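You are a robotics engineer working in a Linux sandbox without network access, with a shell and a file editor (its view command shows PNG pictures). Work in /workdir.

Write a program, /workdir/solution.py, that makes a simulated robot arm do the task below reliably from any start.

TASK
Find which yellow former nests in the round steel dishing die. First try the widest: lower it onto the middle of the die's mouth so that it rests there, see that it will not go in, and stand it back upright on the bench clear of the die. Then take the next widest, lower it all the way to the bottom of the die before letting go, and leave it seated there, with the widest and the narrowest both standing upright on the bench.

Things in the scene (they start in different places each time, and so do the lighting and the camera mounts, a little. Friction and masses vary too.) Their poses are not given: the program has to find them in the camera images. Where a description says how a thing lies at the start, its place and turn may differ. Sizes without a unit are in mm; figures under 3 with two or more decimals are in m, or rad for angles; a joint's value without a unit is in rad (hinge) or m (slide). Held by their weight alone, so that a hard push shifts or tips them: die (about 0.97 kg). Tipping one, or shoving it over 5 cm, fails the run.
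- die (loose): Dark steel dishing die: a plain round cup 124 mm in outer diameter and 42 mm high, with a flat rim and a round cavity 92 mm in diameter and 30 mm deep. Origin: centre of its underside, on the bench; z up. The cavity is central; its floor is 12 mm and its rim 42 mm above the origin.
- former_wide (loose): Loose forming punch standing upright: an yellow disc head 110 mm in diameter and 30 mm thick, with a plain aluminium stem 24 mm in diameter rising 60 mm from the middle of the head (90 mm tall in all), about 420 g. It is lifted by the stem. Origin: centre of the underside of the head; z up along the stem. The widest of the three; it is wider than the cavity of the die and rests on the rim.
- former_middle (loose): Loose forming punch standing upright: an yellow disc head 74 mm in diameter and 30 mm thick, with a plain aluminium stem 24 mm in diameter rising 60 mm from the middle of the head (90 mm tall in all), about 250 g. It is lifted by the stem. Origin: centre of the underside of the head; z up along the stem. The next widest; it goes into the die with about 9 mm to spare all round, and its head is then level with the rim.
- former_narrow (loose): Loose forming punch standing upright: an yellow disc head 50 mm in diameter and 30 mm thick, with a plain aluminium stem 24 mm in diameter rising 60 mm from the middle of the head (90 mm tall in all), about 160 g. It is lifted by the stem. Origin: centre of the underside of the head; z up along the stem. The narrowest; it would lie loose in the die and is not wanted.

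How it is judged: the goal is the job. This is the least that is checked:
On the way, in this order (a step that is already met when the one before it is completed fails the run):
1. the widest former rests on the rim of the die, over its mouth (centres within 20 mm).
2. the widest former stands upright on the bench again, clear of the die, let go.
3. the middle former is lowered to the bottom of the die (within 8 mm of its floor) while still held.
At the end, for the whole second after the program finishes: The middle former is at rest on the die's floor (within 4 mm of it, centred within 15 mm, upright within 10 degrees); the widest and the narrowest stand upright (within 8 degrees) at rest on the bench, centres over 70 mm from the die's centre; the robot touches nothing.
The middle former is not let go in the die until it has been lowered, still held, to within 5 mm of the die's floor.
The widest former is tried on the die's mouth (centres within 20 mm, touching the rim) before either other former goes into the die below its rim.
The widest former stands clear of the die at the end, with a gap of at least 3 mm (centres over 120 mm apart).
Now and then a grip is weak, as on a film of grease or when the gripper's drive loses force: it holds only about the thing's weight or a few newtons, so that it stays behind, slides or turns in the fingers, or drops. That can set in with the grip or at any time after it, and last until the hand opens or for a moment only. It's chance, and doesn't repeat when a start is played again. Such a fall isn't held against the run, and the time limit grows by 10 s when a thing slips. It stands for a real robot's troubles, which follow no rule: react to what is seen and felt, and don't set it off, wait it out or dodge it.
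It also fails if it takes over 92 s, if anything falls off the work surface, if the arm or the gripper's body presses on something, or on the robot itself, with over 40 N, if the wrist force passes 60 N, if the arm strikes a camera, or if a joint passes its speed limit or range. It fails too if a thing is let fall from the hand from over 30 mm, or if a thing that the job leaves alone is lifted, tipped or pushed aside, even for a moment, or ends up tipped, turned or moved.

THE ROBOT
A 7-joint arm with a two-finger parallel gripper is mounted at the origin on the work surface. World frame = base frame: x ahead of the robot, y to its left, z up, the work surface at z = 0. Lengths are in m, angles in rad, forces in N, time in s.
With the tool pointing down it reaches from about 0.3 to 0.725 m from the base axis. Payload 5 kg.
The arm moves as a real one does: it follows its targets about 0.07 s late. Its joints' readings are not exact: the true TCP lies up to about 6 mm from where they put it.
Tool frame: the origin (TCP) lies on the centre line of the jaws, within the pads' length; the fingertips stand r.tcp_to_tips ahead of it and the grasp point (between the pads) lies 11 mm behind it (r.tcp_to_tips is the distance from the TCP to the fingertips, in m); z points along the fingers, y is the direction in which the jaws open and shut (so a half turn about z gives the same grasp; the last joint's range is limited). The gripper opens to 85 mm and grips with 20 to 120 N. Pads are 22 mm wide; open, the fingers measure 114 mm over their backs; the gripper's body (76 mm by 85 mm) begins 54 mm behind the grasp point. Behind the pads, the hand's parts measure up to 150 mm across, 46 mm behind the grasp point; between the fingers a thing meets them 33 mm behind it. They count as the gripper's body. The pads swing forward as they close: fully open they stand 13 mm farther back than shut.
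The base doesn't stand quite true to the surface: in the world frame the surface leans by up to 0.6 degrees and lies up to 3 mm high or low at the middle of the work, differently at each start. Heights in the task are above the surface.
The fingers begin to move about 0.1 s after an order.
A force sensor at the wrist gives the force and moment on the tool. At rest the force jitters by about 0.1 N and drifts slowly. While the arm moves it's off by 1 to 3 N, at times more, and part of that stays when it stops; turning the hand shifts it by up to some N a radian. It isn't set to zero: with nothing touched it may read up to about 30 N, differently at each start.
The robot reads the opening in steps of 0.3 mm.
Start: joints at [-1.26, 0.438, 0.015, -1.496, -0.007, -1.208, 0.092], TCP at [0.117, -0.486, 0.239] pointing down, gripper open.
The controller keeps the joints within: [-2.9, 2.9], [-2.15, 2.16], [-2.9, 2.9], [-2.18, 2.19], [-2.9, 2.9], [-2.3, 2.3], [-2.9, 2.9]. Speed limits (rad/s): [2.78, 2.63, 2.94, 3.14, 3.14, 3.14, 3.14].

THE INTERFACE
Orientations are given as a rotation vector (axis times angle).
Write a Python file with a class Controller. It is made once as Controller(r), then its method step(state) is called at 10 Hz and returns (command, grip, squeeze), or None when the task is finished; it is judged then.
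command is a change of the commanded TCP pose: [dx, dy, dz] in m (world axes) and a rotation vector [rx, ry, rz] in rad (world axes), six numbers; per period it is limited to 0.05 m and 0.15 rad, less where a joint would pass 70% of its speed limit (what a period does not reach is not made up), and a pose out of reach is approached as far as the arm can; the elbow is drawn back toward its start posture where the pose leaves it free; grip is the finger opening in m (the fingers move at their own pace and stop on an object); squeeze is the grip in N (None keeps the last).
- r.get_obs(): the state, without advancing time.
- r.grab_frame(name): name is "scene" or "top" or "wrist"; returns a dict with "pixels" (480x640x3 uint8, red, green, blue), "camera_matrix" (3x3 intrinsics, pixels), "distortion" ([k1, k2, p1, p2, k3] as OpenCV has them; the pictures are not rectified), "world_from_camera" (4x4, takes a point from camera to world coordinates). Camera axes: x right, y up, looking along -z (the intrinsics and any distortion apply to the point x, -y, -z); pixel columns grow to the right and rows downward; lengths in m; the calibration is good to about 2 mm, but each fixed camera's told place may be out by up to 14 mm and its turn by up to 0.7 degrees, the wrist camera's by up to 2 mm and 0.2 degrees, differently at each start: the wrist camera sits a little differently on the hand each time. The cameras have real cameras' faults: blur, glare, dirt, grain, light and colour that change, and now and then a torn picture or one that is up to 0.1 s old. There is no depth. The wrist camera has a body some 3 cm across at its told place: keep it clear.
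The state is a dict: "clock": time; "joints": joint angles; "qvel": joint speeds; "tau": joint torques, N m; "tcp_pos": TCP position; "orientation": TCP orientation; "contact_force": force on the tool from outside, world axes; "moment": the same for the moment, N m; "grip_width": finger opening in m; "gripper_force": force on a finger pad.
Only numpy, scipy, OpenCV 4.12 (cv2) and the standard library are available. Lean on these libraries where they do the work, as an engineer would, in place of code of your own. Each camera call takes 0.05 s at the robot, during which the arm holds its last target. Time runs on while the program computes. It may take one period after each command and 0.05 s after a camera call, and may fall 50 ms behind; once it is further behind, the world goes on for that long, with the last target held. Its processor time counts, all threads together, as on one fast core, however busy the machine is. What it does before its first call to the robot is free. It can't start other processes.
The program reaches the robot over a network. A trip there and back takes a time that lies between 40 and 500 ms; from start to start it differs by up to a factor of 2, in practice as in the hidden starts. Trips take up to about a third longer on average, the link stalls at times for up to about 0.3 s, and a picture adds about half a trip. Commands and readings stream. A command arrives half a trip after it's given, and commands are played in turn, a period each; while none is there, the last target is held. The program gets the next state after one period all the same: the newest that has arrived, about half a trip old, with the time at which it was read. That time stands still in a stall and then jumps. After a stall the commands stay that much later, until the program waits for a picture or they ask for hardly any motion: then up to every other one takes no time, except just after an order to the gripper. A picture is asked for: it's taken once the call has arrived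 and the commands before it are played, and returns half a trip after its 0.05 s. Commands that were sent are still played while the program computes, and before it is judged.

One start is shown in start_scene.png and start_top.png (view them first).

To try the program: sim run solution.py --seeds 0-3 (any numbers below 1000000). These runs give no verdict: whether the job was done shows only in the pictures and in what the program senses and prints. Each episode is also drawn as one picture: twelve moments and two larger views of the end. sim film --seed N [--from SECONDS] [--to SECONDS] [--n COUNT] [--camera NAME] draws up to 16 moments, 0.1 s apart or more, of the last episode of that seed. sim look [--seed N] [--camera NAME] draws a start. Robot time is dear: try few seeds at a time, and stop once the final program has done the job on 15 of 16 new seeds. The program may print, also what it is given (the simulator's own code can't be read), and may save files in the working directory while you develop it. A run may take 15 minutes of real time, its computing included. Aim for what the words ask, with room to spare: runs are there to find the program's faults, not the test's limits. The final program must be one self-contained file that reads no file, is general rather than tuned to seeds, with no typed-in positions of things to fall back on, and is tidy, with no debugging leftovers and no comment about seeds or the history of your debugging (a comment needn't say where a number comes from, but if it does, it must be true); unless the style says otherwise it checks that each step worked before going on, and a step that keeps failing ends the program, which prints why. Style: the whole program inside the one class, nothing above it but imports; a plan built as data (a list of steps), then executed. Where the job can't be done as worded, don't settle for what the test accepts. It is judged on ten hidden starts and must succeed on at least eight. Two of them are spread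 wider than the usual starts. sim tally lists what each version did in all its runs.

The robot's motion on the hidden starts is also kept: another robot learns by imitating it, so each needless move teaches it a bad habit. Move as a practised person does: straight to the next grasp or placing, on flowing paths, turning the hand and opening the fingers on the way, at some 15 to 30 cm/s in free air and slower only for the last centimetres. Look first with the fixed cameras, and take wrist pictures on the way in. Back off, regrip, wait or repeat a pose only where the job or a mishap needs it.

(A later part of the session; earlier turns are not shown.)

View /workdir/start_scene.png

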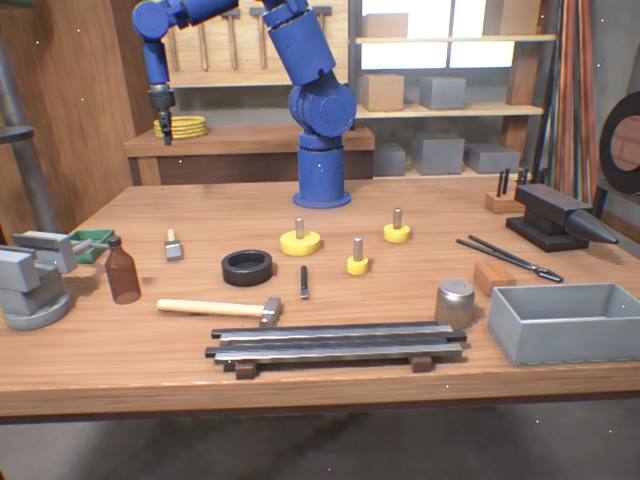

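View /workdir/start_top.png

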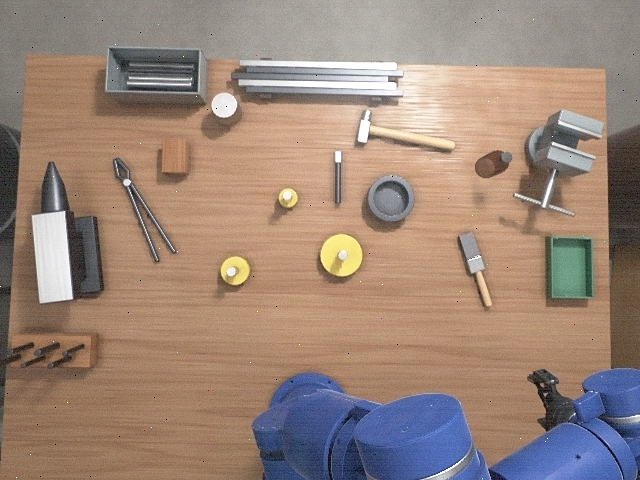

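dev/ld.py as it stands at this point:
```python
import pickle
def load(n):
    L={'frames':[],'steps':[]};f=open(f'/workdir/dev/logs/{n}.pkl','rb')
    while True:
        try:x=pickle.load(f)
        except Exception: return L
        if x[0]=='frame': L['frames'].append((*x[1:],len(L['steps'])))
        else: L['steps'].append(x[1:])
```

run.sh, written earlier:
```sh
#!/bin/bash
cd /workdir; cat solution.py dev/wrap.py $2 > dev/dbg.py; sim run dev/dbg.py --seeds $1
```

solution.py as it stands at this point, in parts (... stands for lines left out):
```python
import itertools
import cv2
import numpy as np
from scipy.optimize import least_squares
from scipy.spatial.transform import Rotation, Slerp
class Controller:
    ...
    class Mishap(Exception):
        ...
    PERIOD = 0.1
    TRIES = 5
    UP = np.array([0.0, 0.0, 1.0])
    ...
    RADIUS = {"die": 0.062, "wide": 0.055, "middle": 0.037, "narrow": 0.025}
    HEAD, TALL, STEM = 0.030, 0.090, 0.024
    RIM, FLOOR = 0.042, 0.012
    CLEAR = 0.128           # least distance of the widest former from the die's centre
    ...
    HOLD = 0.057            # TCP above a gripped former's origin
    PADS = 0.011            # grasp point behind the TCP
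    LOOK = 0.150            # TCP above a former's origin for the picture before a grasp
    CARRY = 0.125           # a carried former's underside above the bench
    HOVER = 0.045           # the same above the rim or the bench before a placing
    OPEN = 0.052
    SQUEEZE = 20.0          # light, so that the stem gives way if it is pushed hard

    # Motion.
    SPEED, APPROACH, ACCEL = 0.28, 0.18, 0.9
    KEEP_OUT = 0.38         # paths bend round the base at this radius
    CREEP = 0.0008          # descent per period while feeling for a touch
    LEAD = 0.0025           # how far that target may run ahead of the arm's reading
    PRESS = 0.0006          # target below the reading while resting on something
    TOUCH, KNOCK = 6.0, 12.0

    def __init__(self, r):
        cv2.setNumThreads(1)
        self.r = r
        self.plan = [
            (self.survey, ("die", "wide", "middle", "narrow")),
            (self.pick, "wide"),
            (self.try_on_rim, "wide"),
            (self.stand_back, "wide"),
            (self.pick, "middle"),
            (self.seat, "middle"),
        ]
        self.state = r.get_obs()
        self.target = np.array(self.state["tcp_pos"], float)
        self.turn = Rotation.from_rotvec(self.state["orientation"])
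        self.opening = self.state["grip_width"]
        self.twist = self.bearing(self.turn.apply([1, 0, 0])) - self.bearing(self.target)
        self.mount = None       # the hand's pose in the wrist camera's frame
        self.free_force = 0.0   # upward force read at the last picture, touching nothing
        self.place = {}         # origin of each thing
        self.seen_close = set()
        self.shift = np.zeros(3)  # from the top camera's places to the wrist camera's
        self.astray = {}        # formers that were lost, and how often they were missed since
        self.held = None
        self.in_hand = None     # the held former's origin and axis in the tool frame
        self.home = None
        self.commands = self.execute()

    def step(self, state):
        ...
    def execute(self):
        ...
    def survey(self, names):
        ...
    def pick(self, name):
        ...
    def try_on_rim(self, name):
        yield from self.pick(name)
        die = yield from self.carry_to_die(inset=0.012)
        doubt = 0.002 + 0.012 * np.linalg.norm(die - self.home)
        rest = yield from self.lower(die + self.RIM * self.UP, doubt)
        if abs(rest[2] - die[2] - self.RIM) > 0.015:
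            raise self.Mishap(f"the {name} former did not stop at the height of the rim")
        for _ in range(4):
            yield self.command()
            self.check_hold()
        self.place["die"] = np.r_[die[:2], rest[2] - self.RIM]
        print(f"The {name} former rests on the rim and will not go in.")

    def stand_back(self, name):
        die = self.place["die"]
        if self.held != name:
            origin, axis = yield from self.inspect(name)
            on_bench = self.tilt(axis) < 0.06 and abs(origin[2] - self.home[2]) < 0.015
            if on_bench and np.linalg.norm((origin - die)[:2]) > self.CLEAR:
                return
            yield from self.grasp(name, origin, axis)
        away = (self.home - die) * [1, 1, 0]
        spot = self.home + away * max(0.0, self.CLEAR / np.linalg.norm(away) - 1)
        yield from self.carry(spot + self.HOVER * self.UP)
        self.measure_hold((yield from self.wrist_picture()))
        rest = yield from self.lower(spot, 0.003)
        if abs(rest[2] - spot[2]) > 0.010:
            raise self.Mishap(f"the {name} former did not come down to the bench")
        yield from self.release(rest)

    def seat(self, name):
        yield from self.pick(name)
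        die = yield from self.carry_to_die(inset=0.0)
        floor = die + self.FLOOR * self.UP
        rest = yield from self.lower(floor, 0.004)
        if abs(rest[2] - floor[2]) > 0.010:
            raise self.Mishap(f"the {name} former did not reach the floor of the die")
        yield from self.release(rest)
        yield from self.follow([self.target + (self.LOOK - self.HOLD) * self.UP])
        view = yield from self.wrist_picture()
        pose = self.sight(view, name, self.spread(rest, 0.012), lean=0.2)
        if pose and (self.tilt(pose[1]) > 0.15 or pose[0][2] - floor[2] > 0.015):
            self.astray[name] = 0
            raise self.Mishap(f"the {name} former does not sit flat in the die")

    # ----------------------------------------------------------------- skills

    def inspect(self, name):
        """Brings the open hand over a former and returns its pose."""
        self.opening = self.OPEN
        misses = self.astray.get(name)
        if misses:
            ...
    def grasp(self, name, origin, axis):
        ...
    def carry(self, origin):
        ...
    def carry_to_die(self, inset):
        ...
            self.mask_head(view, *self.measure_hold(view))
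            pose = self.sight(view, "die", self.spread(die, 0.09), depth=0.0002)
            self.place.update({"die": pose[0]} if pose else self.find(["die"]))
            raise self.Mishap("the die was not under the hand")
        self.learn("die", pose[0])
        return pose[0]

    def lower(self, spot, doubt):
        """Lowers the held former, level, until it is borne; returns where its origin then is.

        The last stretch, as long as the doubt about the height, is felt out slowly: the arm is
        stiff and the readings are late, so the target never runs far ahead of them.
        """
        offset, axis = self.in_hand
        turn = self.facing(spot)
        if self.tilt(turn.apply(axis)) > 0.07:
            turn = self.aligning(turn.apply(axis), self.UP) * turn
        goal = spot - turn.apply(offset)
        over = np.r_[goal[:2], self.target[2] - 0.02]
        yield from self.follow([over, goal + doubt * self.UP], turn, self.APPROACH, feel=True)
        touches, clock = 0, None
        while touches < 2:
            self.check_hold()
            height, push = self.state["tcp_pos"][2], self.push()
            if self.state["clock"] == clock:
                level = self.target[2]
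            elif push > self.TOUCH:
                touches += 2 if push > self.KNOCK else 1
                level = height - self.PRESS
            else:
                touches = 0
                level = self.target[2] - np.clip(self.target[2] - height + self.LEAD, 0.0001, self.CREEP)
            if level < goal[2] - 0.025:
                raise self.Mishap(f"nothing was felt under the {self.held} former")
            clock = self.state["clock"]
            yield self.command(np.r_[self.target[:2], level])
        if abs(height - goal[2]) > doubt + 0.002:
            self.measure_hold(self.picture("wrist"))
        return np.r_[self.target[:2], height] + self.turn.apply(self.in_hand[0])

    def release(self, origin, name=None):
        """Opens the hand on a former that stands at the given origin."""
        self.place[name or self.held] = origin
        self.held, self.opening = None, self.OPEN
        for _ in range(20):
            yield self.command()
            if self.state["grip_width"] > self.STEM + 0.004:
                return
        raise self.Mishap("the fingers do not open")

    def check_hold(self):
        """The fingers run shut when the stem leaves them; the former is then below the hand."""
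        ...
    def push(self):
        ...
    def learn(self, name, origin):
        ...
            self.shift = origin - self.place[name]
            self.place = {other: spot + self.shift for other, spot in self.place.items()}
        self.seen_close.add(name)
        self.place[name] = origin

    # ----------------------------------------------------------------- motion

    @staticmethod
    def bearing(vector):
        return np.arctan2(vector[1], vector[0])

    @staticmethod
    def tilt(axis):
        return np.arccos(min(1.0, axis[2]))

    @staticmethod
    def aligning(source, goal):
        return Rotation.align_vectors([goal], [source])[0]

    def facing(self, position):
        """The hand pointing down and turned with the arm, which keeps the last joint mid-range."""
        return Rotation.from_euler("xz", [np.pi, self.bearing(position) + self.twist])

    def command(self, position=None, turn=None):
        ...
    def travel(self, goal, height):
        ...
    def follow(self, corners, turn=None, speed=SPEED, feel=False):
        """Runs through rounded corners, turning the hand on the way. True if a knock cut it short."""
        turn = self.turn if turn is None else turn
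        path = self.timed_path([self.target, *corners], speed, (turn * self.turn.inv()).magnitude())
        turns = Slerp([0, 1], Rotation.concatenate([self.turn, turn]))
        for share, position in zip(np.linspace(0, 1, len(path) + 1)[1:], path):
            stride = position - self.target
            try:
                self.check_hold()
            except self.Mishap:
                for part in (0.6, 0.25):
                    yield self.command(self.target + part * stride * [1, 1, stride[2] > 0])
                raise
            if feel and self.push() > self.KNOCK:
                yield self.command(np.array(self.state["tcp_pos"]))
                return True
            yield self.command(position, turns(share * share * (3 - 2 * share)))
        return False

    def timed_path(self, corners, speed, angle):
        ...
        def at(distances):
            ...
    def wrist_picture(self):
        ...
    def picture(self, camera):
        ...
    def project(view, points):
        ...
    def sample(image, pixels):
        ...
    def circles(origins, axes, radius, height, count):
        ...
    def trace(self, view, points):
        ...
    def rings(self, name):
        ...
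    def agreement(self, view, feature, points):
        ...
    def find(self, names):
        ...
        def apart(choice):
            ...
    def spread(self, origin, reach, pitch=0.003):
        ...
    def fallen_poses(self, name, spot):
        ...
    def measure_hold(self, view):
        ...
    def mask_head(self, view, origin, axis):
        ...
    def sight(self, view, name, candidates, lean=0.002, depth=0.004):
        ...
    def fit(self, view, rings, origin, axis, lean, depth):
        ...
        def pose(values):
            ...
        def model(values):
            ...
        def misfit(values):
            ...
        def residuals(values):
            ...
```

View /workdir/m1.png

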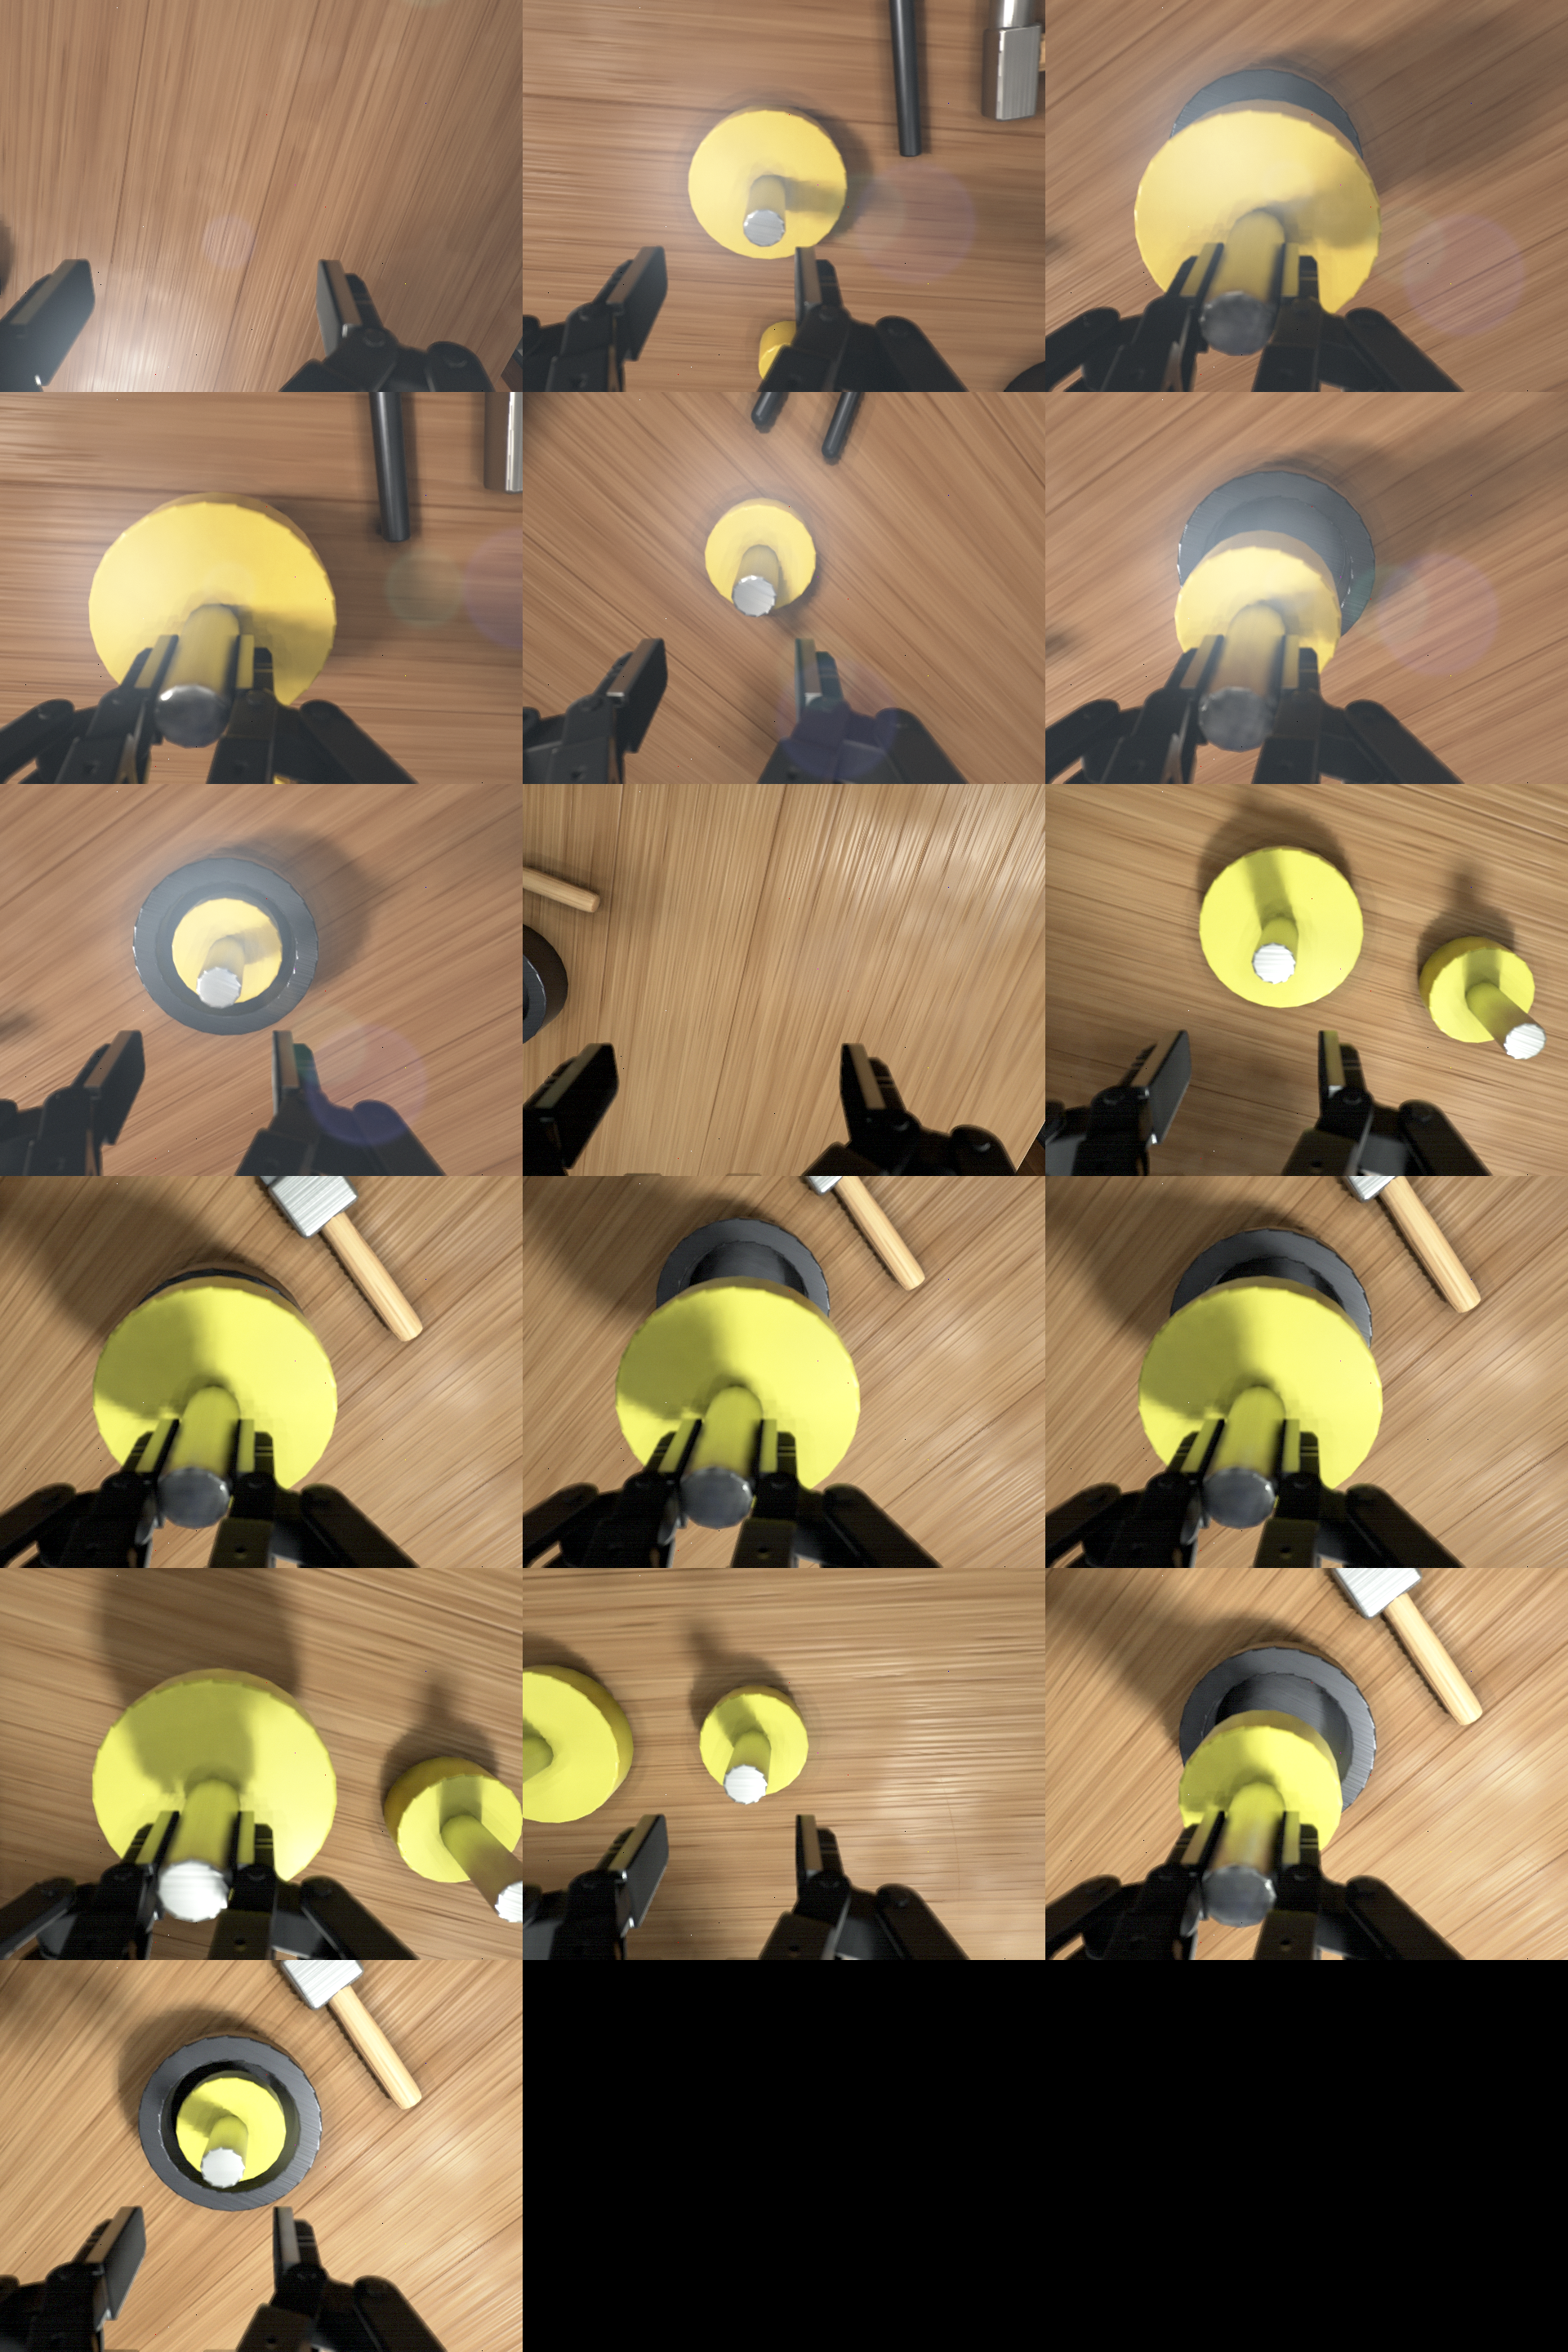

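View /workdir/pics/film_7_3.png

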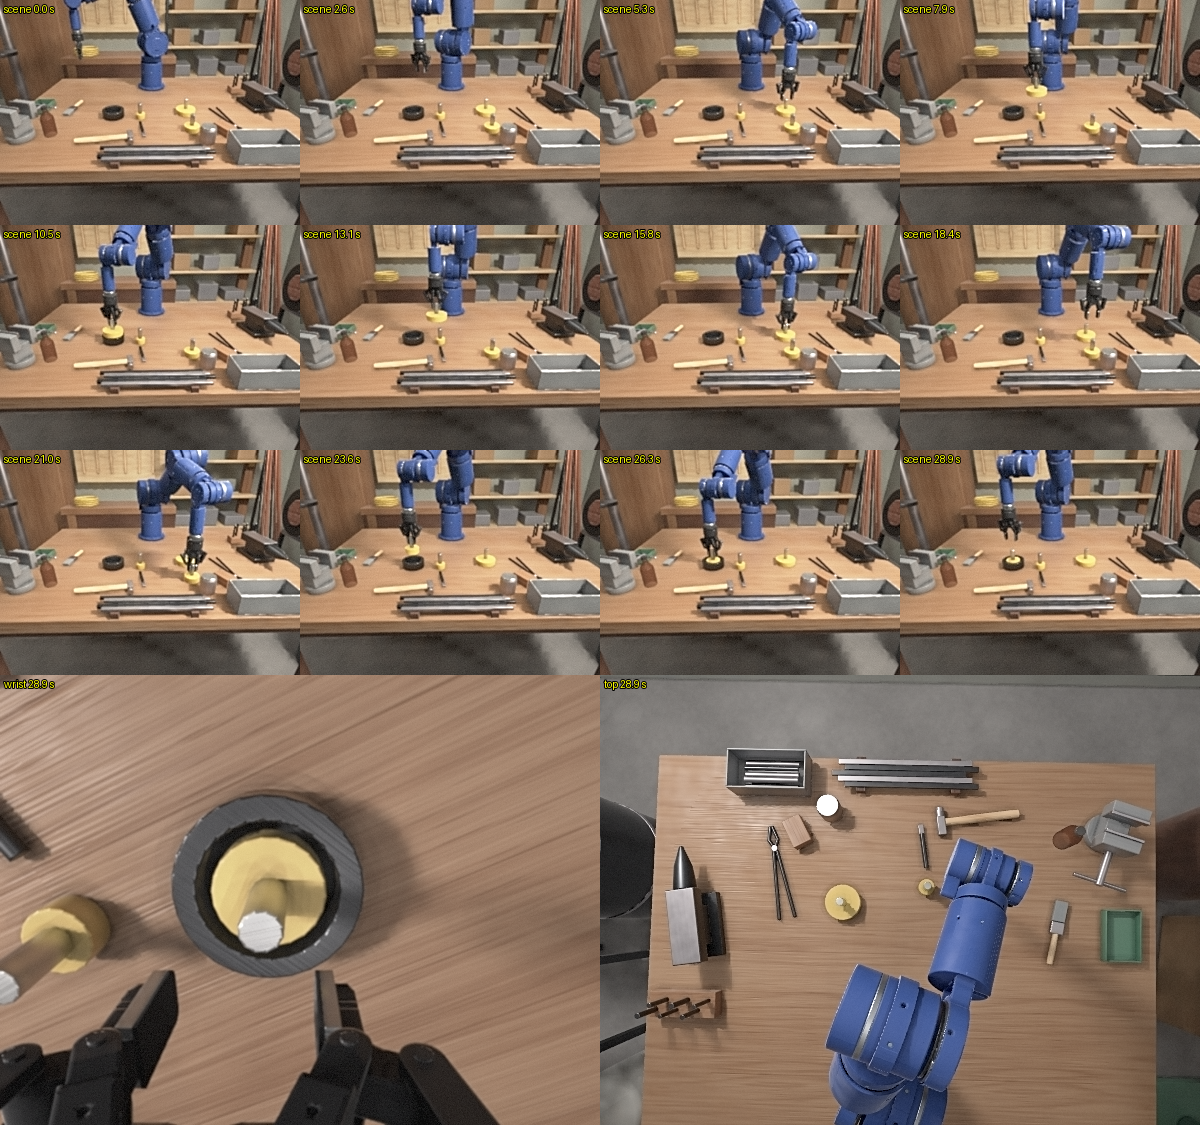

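```bash
cd /workdir; python3 - <<'E'
s=open('solution.py').read()
a=s.index('    def lower('); b=s.index('    def release(')
s=s[:a]+'''    def lower(self, spot, doubt):
        """Lowers the held former, level, until it is borne; returns where its origin then is.

        The descent slows without stopping to a creep, which covers the doubt about the height:
        the arm is stiff and the readings are late, so any faster touch would be a hard one.
        """
        offset, axis = self.in_hand
        turn = self.facing(spot)
        if self.tilt(turn.apply(axis)) > 0.07:
            turn = self.aligning(turn.apply(axis), self.UP) * turn
        start, goal = self.target, spot - turn.apply(offset)
        turns = Slerp([0, 1], Rotation.concatenate([self.turn, turn]))
        touches, clock = 0, None
        for period in itertools.count(1):
            self.check_hold()
            height, push, level = self.state["tcp_pos"][2], self.push(), self.target[2]
            fresh, clock = self.state["clock"] != clock, self.state["clock"]
            left = level - goal[2] - doubt
            slow = height < goal[2] + doubt + 0.005
            if push > (self.TOUCH if slow else self.KNOCK):
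                touches += fresh
                level = height + self.EASE
            elif left > 2 * self.CREEP:
                level -= min(0.003 * period, 0.014, left / 2)
            elif fresh:
                wary = push > self.TOUCH / 2 or height - level > self.LEAD
                level -= self.CREEP / 3 if wary else self.CREEP
                touches = 0
            if touches > 1 or push > self.KNOCK:
                yield self.command(np.r_[self.target[:2], level])
                break
            if level < goal[2] - 0.025:
                raise self.Mishap(f"nothing was felt under the {self.held} former")
            share = self.smooth(period / 5)
            yield self.command(np.r_[(start + share * (goal - start))[:2], level], turns(share))
        if abs(height - goal[2]) > doubt + 0.002:
            self.measure_hold(self.picture("wrist"))
        return np.r_[self.target[:2], height] + self.turn.apply(self.in_hand[0])

'''+s[b:]
s=s.replace('''    CREEP = 0.0008          # descent per period while feeling for a touch
    LEAD = 0.0025           # how far that target may run ahead of the arm's reading
    PRESS = 0.0006          # target below the reading while resting on something
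''','''    CREEP = 0.0006          # descent per period while feeling for a touch
    LEAD = 0.003            # the creep slows when the target is this far ahead of the reading
    EASE = 0.0002           # target above the reading once a touch is felt
''')
s=s.replace("turns(share * share * (3 - 2 * share))","turns(self.smooth(share))")
s=s.replace('''    @staticmethod
    def aligning''','''    @staticmethod
    def smooth(share):
        share = min(share, 1.0)
        return share * share * (3 - 2 * share)

    @staticmethod
    def aligning''')
a=s.index('        yield from self.follow([self.target + (self.LOOK'); b=s.index('    # ----------------------------------------------------------------- skills')
s=s[:a]+'''
    def confirm_seated(self, name):
        origin, axis = yield from self.inspect(name)
        off = origin - self.place["die"] - self.FLOOR * self.UP
        if self.tilt(axis) > 0.12 or np.linalg.norm(off[:2]) > 0.015 or abs(off[2]) > 0.010:
            yield from self.grasp(name, origin, axis)
            yield from self.seat(name)
            raise self.Mishap(f"the {name} former did not sit flat in the die and was seated again")

'''+s[b:]
s=s.replace('''            (self.seat, "middle"),
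''','''            (self.seat, "middle"),
            (self.confirm_seated, "middle"),
''')
s=s.replace("inset=0.012","inset=0.015").replace("doubt = 0.002 + 0.012 *","doubt = 0.001 + 0.010 *").replace("self.lower(spot, 0.003)","self.lower(spot, 0.002)").replace("self.lower(floor, 0.004)","self.lower(floor, 0.0025)")
open('solution.py','w').write(s)
E
cat > dev/touch.py <<'E'
import sys,numpy as np
from ld import load
for n in sys.argv[1:]:
    S=load(n)['steps'];F=np.array([s['contact_force'][2] for s,_,_ in S]);F-=F[0]
    i=0
    while i<len(F):
        if F[i]>5:
            w=range(max(i-9,0),min(i+11,len(F)))
            print(n,f"t={S[i][0]['clock']:.1f}");z0=S[i][0]['tcp_pos'][2]
            print(' cmd',*[f"{(S[k][1][2]-z0)*1e3:5.1f}" for k in w]);print(' tcp',*[f"{(S[k][0]['tcp_pos'][2]-z0)*1e3:5.1f}" for k in w]);print(' F  ',*[f"{F[k]:5.1f}" for k in w]);i+=20
        i+=1
E
dev/run.sh 4-7; python3 dev/touch.py 6 7 8 9
```

```text
seed 4: ran (27.62 s, 0.23 s of it while the program computed)
  peaks (forces smoothed over 0.04 s; joint_speed as a share of its limit): {'wrist_N': 39.18, 'joint_speed': 0.2}
  printed:
    log 9
      3.9 fit R55 [541.8 -67.2  -0.4] [0.001 0.   ] q1.00
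        off wide [ 6.8 -7.2 -0.4]
      7.8 fit R55 [ 529.6 -291.5   86.3] [0.005 0.004] q0.75
        hold [ 1.8  0.4 56.9] [ 0.001 -0.006]
      7.8 fit R62 [ 542.4 -299.2   -0.4] [ 0. -0.] q0.91
        off die [ 0.6 -1.9 -0.1]
        lower 2.2s doubt 3.3 [0.  0.  0.3]
    The wide former rests on the rim and will not go in.
      12.6 fit R55 [542.2 -69.5  45.6] [-0.001  0.014] q0.78
        hold [ 1.9  0.5 57. ] [-0.001 -0.013]
        lower 1.6s doubt 2.0 [ 0.   0.  -0.1]
      17.4 fit R37 [422.4 386.5  -2.6] [-0.001  0.   ] q0.89
        off middle [ 0.6 -1.2 -2.2]
      22.8 fit R37 [ 544.5 -298.6   87.2] [-0.002  0.012] q0.69
        hold [ 2.5  0.5 56.1] [-0.01  -0.009]
      22.8 fit R62 [ 542.4 -299.    -0.3] [-0. -0.] q0.87
        off die [ 0.1  0.1 -0.1]
        lower 1.8s doubt 2.5 [ 0.   0.  -0.4]
      26.3 fit R37 [ 542.3 -299.7   13.5] [0.001 0.001] q0.88
        off middle [-0.2 -0.7  2.2]
    Done: the middle former nests in the die.
seed 5: ran (29.82 s, 0.34 s of it while the program computed)
  peaks (forces smoothed over 0.04 s; joint_speed as a share of its limit): {'wrist_N': 29.98, 'joint_speed': 0.31}
  printed:
    log 6
      4.5 fit R55 [636.6  70.1  -3. ] [-0. -0.] q1.00
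        off wide [ 1.6 -4.9 -3. ]
      8.3 fit R55 [ 583.5 -177.3   82.6] [-0.009 -0.003] q0.79
        hold [ 2.9  0.3 56.5] [-0.012  0.005]
      8.3 fit R62 [ 596.2 -181.1   -3.1] [0. 0.] q0.82
        off die [-0.4 -1.2 -0.1]
        lower 2.5s doubt 3.5 [ 0.   0.  -1.8]
    The wide former rests on the rim and will not go in.
      13.4 fit R55 [637.3  68.   43.1] [-0.01  -0.002] q0.75
        hold [ 2.8  0.4 56.6] [-0.008  0.002]
        lower 1.6s doubt 2.0 [ 0.  0. -0.]
      17.1 fit R37 [475.3  31.   -4.1] [-0.001  0.   ] q0.89
        off middle [-1.3  0.9 -1. ]
    19.5 s, seat: the middle former slipped out of the fingers
      20.7 fit R37 [475.1  29.4  -4.1] [-0.003 -0.   ] q0.99
        off middle [-0.6 -0.3  0. ]
      24.7 fit R37 [ 598.8 -180.5   86.1] [-0.017  0.013] q0.71
        hold [ 1.9  0.5 55.5] [-0.017 -0.007]
      24.7 fit R62 [ 596.3 -181.1   -5. ] [ 0. -0.] q0.80
        off die [ 0.1  0.  -0.1]
        lower 2.1s doubt 2.5 [ 0.   0.  -0.6]
      28.5 fit R37 [ 596.9 -182.5    9.3] [ 0. -0.] q0.85
        off middle [ 0.7 -1.4  3. ]
    Done: the middle former nests in the die.
seed 6: ran (29.3 s, 0.21 s of it while the program computed)
  peaks (forces smoothed over 0.04 s; joint_speed as a share of its limit): {'wrist_N': 55.39, 'joint_speed': 0.24}
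  printed:
    log 8
      4.2 fit R55 [562.2   3.5   1.7] [0.001 0.001] q1.00
        off wide [ 2.2 -1.5  1.7]
      8.3 fit R55 [ 404.1 -331.6   89.2] [0.01  0.008] q0.79
        hold [ 2.8  0.9 56.6] [ 0.001 -0.011]
      8.3 fit R62 [ 412.  -329.9    1.7] [ 0. -0.] q1.00
        off die [-5.1  6.6 -0. ]
        lower 2.1s doubt 4.7 [0.  0.  1.1]
    The wide former rests on the rim and will not go in.
      13.6 fit R55 [562.2   1.5  47.9] [-0.001  0.006] q0.75
        hold [ 2.6  0.9 56.6] [ 0.    -0.004]
        lower 1.9s doubt 2.0 [0.  0.  0.1]
      18.5 fit R37 [551.3 371.   -0. ] [-0.  0.] q0.90
        off middle [ 4.1 -2.5 -1.7]
      24.0 fit R37 [ 415.4 -330.    92.8] [-0.     0.007] q0.62
        hold [ 2.8  0.8 54.3] [-0.005 -0.006]
      24.0 fit R62 [ 412.2 -330.     2.6] [-0. -0.] q0.89
        off die [ 0.2 -0.1 -0.1]
        lower 2.3s doubt 2.5 [ 0.   0.  -0.6]
      28.0 fit R37 [ 412.2 -331.4   13.1] [0.002 0.001] q0.88
        off middle [-0.  -1.5 -0.9]
    Done: the middle former nests in the die.
seed 7: ran (29.11 s, 0.19 s of it while the program computed)
  peaks (forces smoothed over 0.04 s; joint_speed as a share of its limit): {'wrist_N': 45.12, 'joint_speed': 0.23}
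  printed:
    log 7
      4.7 fit R55 [363.5 315.5   2. ] [-0.001  0.   ] q0.89
        off wide [3.5 0.5 2. ]
      9.2 fit R55 [ 550.8 -149.3   88.2] [-0.002  0.011] q0.72
        hold [ 2.1 -0.3 57.5] [-0.006 -0.01 ]
      9.2 fit R62 [ 557.1 -156.8    2. ] [ 0. -0.] q0.79
        off die [-6.4 -2.4 -0.1]
        lower 3.3s doubt 6.1 [ 0.   0.  -2.3]
    The wide former rests on the rim and will not go in.
      16.3 fit R55 [365.1 313.   49.7] [-0.008  0.005] q0.69
        hold [ 1.6 -0.4 57.6] [ 0.    -0.005]
        lower 1.6s doubt 2.0 [0.  0.  0.3]
      20.1 fit R37 [555.2 203.2   1.4] [-0.002 -0.   ] q0.83
        off middle [-3.3 -2.3 -0.6]
      24.3 fit R37 [ 557.1 -157.7   87.1] [-0.003  0.015] q0.58
        hold [ 1.1 -0.3 56.2] [-0.009 -0.014]
      24.3 fit R62 [ 557.  -157.    -0.5] [-0.  0.] q0.85
        off die [-0.1 -0.2 -0.1]
        lower 2.0s doubt 2.5 [ 0.   0.  -0.3]
      27.8 fit R37 [ 556.6 -157.7   11.1] [-0.     0.001] q0.76
        off middle [-0.4 -0.6 -0. ]
    Done: the middle former nests in the die.
seed 4 drawn, picture: /workdir/pics/film_12_4.png
seed 5 drawn, picture: /workdir/pics/film_12_5.png
seed 6 drawn, picture: /workdir/pics/film_12_6.png
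seed 7 drawn, picture: /workdir/pics/film_12_7.png
4 run
6 t=10.6
 cmd   2.5   1.9   1.3   0.7   0.5  -0.1  -0.7  -1.3  -1.5   0.2   0.2   0.2   0.2   0.2   0.2   1.1   6.3  19.4  40.2  63.1
 tcp   4.9   4.6   4.4   4.2   4.1   3.5   1.9   1.1   0.2   0.0  -0.0  -0.0  -0.0  -0.0  -0.0  -0.0  -0.0   0.0  -0.0   1.2
 F    -3.9  -4.1  -4.2  -4.1  -3.9  -3.8  -4.8  -4.3  -0.9   7.5  10.8  10.9  10.7   9.9   9.3   8.4   7.8   6.6  11.0  -6.0
6 t=14.8
 cmd   5.2   3.6   2.8   2.2   1.6   1.0   0.4  -0.2  -0.8   0.2   0.2   0.2   0.2   0.2   1.0   5.8  17.8  37.3  61.8  84.4
 tcp  25.7  16.4   5.5   3.4   3.4   3.5   3.3   2.1   0.8   0.0  -0.0  -0.0  -0.0   0.1   0.0   0.1   0.3   0.7   1.9  12.4
 F    -3.9  -5.1  -5.2  -4.8  -4.8  -4.5  -4.1  -4.3  -4.5   5.3  13.2   9.0   6.4  -3.2   0.3  -0.1   0.0  -0.6  -1.7  -2.4
6 t=26.8
 cmd   3.0   2.4   1.8   1.2   0.6  -0.0  -0.6  -1.2  -1.8   0.2   0.2   0.2   0.2   1.0   5.6  17.2  36.2  58.9  77.8  89.4
 tcp   5.0   4.5   4.0   3.5   3.1   2.6   2.3   1.9   0.8   0.0  -0.0  -0.0  -0.1  -0.9  -1.4  -1.5  -1.5  -1.5  13.5  20.8
 F    -2.1  -2.6  -2.2  -2.3  -2.7  -2.7  -2.7  -2.2  -2.8  19.1  21.1  25.4  29.7   0.2   0.2  -0.1  -0.5  -0.5   2.0  -0.0
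7 t=6.3
 cmd   4.0  -0.2  -0.9  -0.9  -0.9  -0.9  -0.9  -0.9  -0.0   5.2  18.1  39.1  65.1  90.6 109.9 119.9 122.1 122.1 122.1 122.1
 tcp  39.2  23.3   8.8   0.6  -1.3  -1.2  -1.1   0.0   0.5   0.0   0.1   0.9   4.0  16.9  42.4  68.1  95.9 113.4 122.1 124.6
 F    -1.4   0.1  -1.0  -1.6   0.0   0.7  -0.4  -0.9  -3.3  13.7  -1.7  -3.7  -5.3  -3.6  -4.4  -3.1  -1.2  -0.5  -2.9  -2.1
7 t=12.5
 cmd   0.7   0.1  -0.5  -1.1  -1.7  -2.3  -2.5  -2.7   0.3   0.2   0.2   0.2   0.2   0.2   1.1   6.3  19.3  39.7  61.5  76.5
 tcp   3.1   2.2   2.2   2.0   1.6   1.0   0.7   0.3   0.1   0.0  -0.1  -0.2  -0.2   0.0  -0.1  -0.1  -0.1  -0.1  -0.1   0.8
 F    -3.7  -3.4  -3.8  -3.5  -3.4  -3.5  -3.7   0.5   4.9  22.7  37.2  34.8  40.1   2.4  17.3  22.1  12.4   9.1   6.0  -4.6
7 t=17.8
 cmd   3.4   2.5   1.9   1.3   0.7   0.1  -0.5  -1.1  -1.7   0.2   0.2   0.2   0.2   1.0   6.1  18.6  39.0  63.9  85.9 100.3
 tcp  10.2   4.3   3.5   3.7   3.2   2.1   0.8   0.5   0.2   0.0  -0.0   0.1   0.5   1.0   1.0   0.8   1.6   4.5  17.7  42.7
 F    -4.5  -4.1  -3.7  -3.2  -3.3  -3.2  -4.1  -3.9  -1.0  18.4  28.7   5.2  -3.6  -0.0   0.2   0.2  -0.0  -0.6  -1.6  -1.3
7 t=21.6
 cmd  15.9   5.4   1.0   0.2   0.2   0.2   0.2   0.2   0.2   1.1   6.3  19.2  40.0  66.0  91.5 110.8 121.2 123.8 123.8 123.8
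 tcp  62.5  45.0  28.6  16.3   3.9   0.0   0.0   0.0   0.0   0.0   0.0   0.0   0.1   2.5   2.5  39.9  56.9  81.8 106.8 121.0
 F    -0.2   1.4   0.2   0.2  -0.8  -0.3   0.1  -0.1   2.9  12.6   9.3   6.7  -3.5  -3.1  -3.1  -2.4  -3.7  -1.7  -0.4  -1.5
7 t=26.2
 cmd   3.2   2.6   2.0   1.4   0.8   0.2  -0.4  -1.0  -1.6   0.2   0.2   0.2   0.2   1.0   5.6  17.1  35.8  58.4  77.1  88.6
 tcp   5.9   5.2   4.7   4.0   3.5   2.9   1.6   0.8   0.2   0.0  -0.1  -0.1  -0.4  -1.1  -1.5  -1.7  -0.9   5.0  18.4  40.3
 F    -2.1  -2.5  -2.3  -2.3  -2.4  -2.4  -2.6  -2.7   0.5  12.5  29.2  39.8   0.2   0.8   0.3  -0.3   0.2  -1.8  -1.0  -1.3
8 t=10.4
 cmd   1.9   1.3   0.7   0.1  -0.5  -1.1  -1.7  -2.3  -2.9   0.2   0.2   0.2   0.2   0.2   1.1   6.1  18.6  38.3  59.5  73.9
 tcp   3.4   3.1   2.7   2.2   2.1   1.6   1.2   0.9   0.6   0.0  -0.2  -0.2  -0.2  -0.3  -0.3  -0.3  -0.3  -0.4  -0.3   3.0
 F    -5.1  -4.4  -4.9  -4.5  -4.5  -5.0  -4.7  -4.8  -4.7  12.2  35.5  37.4  42.6  43.1  46.0  50.2  55.6  46.6  11.0  -6.5
8 t=15.3
 cmd   1.5   0.9   0.3   0.3  -0.3  -0.9  -1.5  -2.1  -2.7   0.2   0.2   0.2   0.2   0.2   1.1   6.4  19.4  40.4  66.0  88.4
 tcp   3.5   3.6   3.3   3.3   0.3   0.2   0.8   0.8   0.1   0.0  -0.1  -0.1  -0.1   0.1   0.2   0.5   0.8   1.0   1.3   2.7
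 F    -5.1  -4.4  -4.4  -4.4  -5.0  -5.0  -4.7  -4.4  -2.3  12.5  25.3  35.5  24.7  -1.2  -0.1   0.2   0.2   0.3   0.3  -2.0
8 t=26.2
 cmd   2.2   1.6   1.0   0.4  -0.2  -0.8  -1.4  -2.0   0.5   0.2   0.2   0.2   0.2   0.2   1.0   5.7  17.5  36.7  59.8  79.0
 tcp   4.7   4.0   3.4   2.8   2.2   1.7   1.0   0.5   0.3   0.0  -0.0  -0.1  -0.2  -0.4  -1.8  -2.2  -2.4  -2.2   1.2   8.5
 F    -1.7  -1.6  -1.7  -1.8  -1.9  -1.9  -2.1  -0.7   4.6  25.9  27.6  27.8  41.1  39.1  -0.2   0.5   0.3  -0.5  -0.3  -0.4
9 t=5.5
 cmd   5.4   0.9   0.2   0.2   0.2   0.2   0.2   0.2   0.2   1.1   6.3  19.3  40.3  66.5  92.3 111.9 122.8 125.6 125.6 125.6
 tcp  80.3  60.1  41.0  25.9  10.6   1.6  -0.4  -0.2  -0.2   0.0   0.8   1.7   1.3   0.9   1.6   5.9  19.3  43.5  67.2  96.2
 F    -0.2   0.2   2.1  -0.2  -0.8  -0.8  -0.8   0.2  -0.3   5.7  -3.4  -3.3  -3.6  -3.9  -3.9  -6.8  -5.5  -4.9  -4.6  -3.2
9 t=9.9
 cmd   0.8   0.2  -0.4  -1.0  -1.6  -2.2  -2.4  -2.6   0.6   0.2   0.2   0.2   0.2   0.2   1.1   6.3  19.3  39.7  61.5  76.5
 tcp   2.9   2.4   2.1   1.7   1.5   1.2   0.9   0.7   0.4   0.0  -0.0  -0.0  -0.0  -0.1  -0.1  -0.1  -0.1  -0.1   0.8  10.9
 F    -3.5  -3.2  -3.3  -3.2  -3.8  -3.1  -3.2  -3.3   3.4  23.7  27.8  29.2  31.3  35.3  35.6  35.1  36.3  34.5  -5.3  -4.9
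9 t=14.1
 cmd   3.7   2.9   2.3   1.7   1.1   0.5  -0.1  -0.7  -1.3   0.2   0.2   0.2   0.2   1.1   6.1  18.7  39.2  64.3  86.7 101.5
 tcp  15.6   7.6   3.8   3.7   3.8   3.7   2.3   1.0   0.4   0.0  -0.0  -0.1   0.1   0.2   0.6   0.6   0.8   2.2   8.0  32.7
 F    -5.0  -4.2  -4.0  -3.3  -3.5  -3.1  -3.8  -3.7  -3.4  14.1  22.6  31.7   6.9   0.2   0.8  -0.2  -0.2  -2.9  -1.5  -2.2
9 t=24.5
 cmd   4.8   3.8   3.2   2.6   2.0   1.4   0.8   0.2  -0.4   0.2   0.2   0.2   0.2   0.2   1.0   5.6  17.1  36.0  58.6  77.4
 tcp  20.4   8.9   5.3   4.8   3.5   2.6   1.8   1.1   0.4   0.0  -0.1  -0.2  -0.1  -0.3  -1.0  -1.1  -0.1   0.6   4.6  11.2
 F    -3.9  -2.8  -2.5  -1.9  -2.1  -2.0  -2.2  -1.9  -2.2  16.7  24.3  28.1  16.8  -0.5   0.2   0.1   0.3  -0.2  -1.2  -1.3
```

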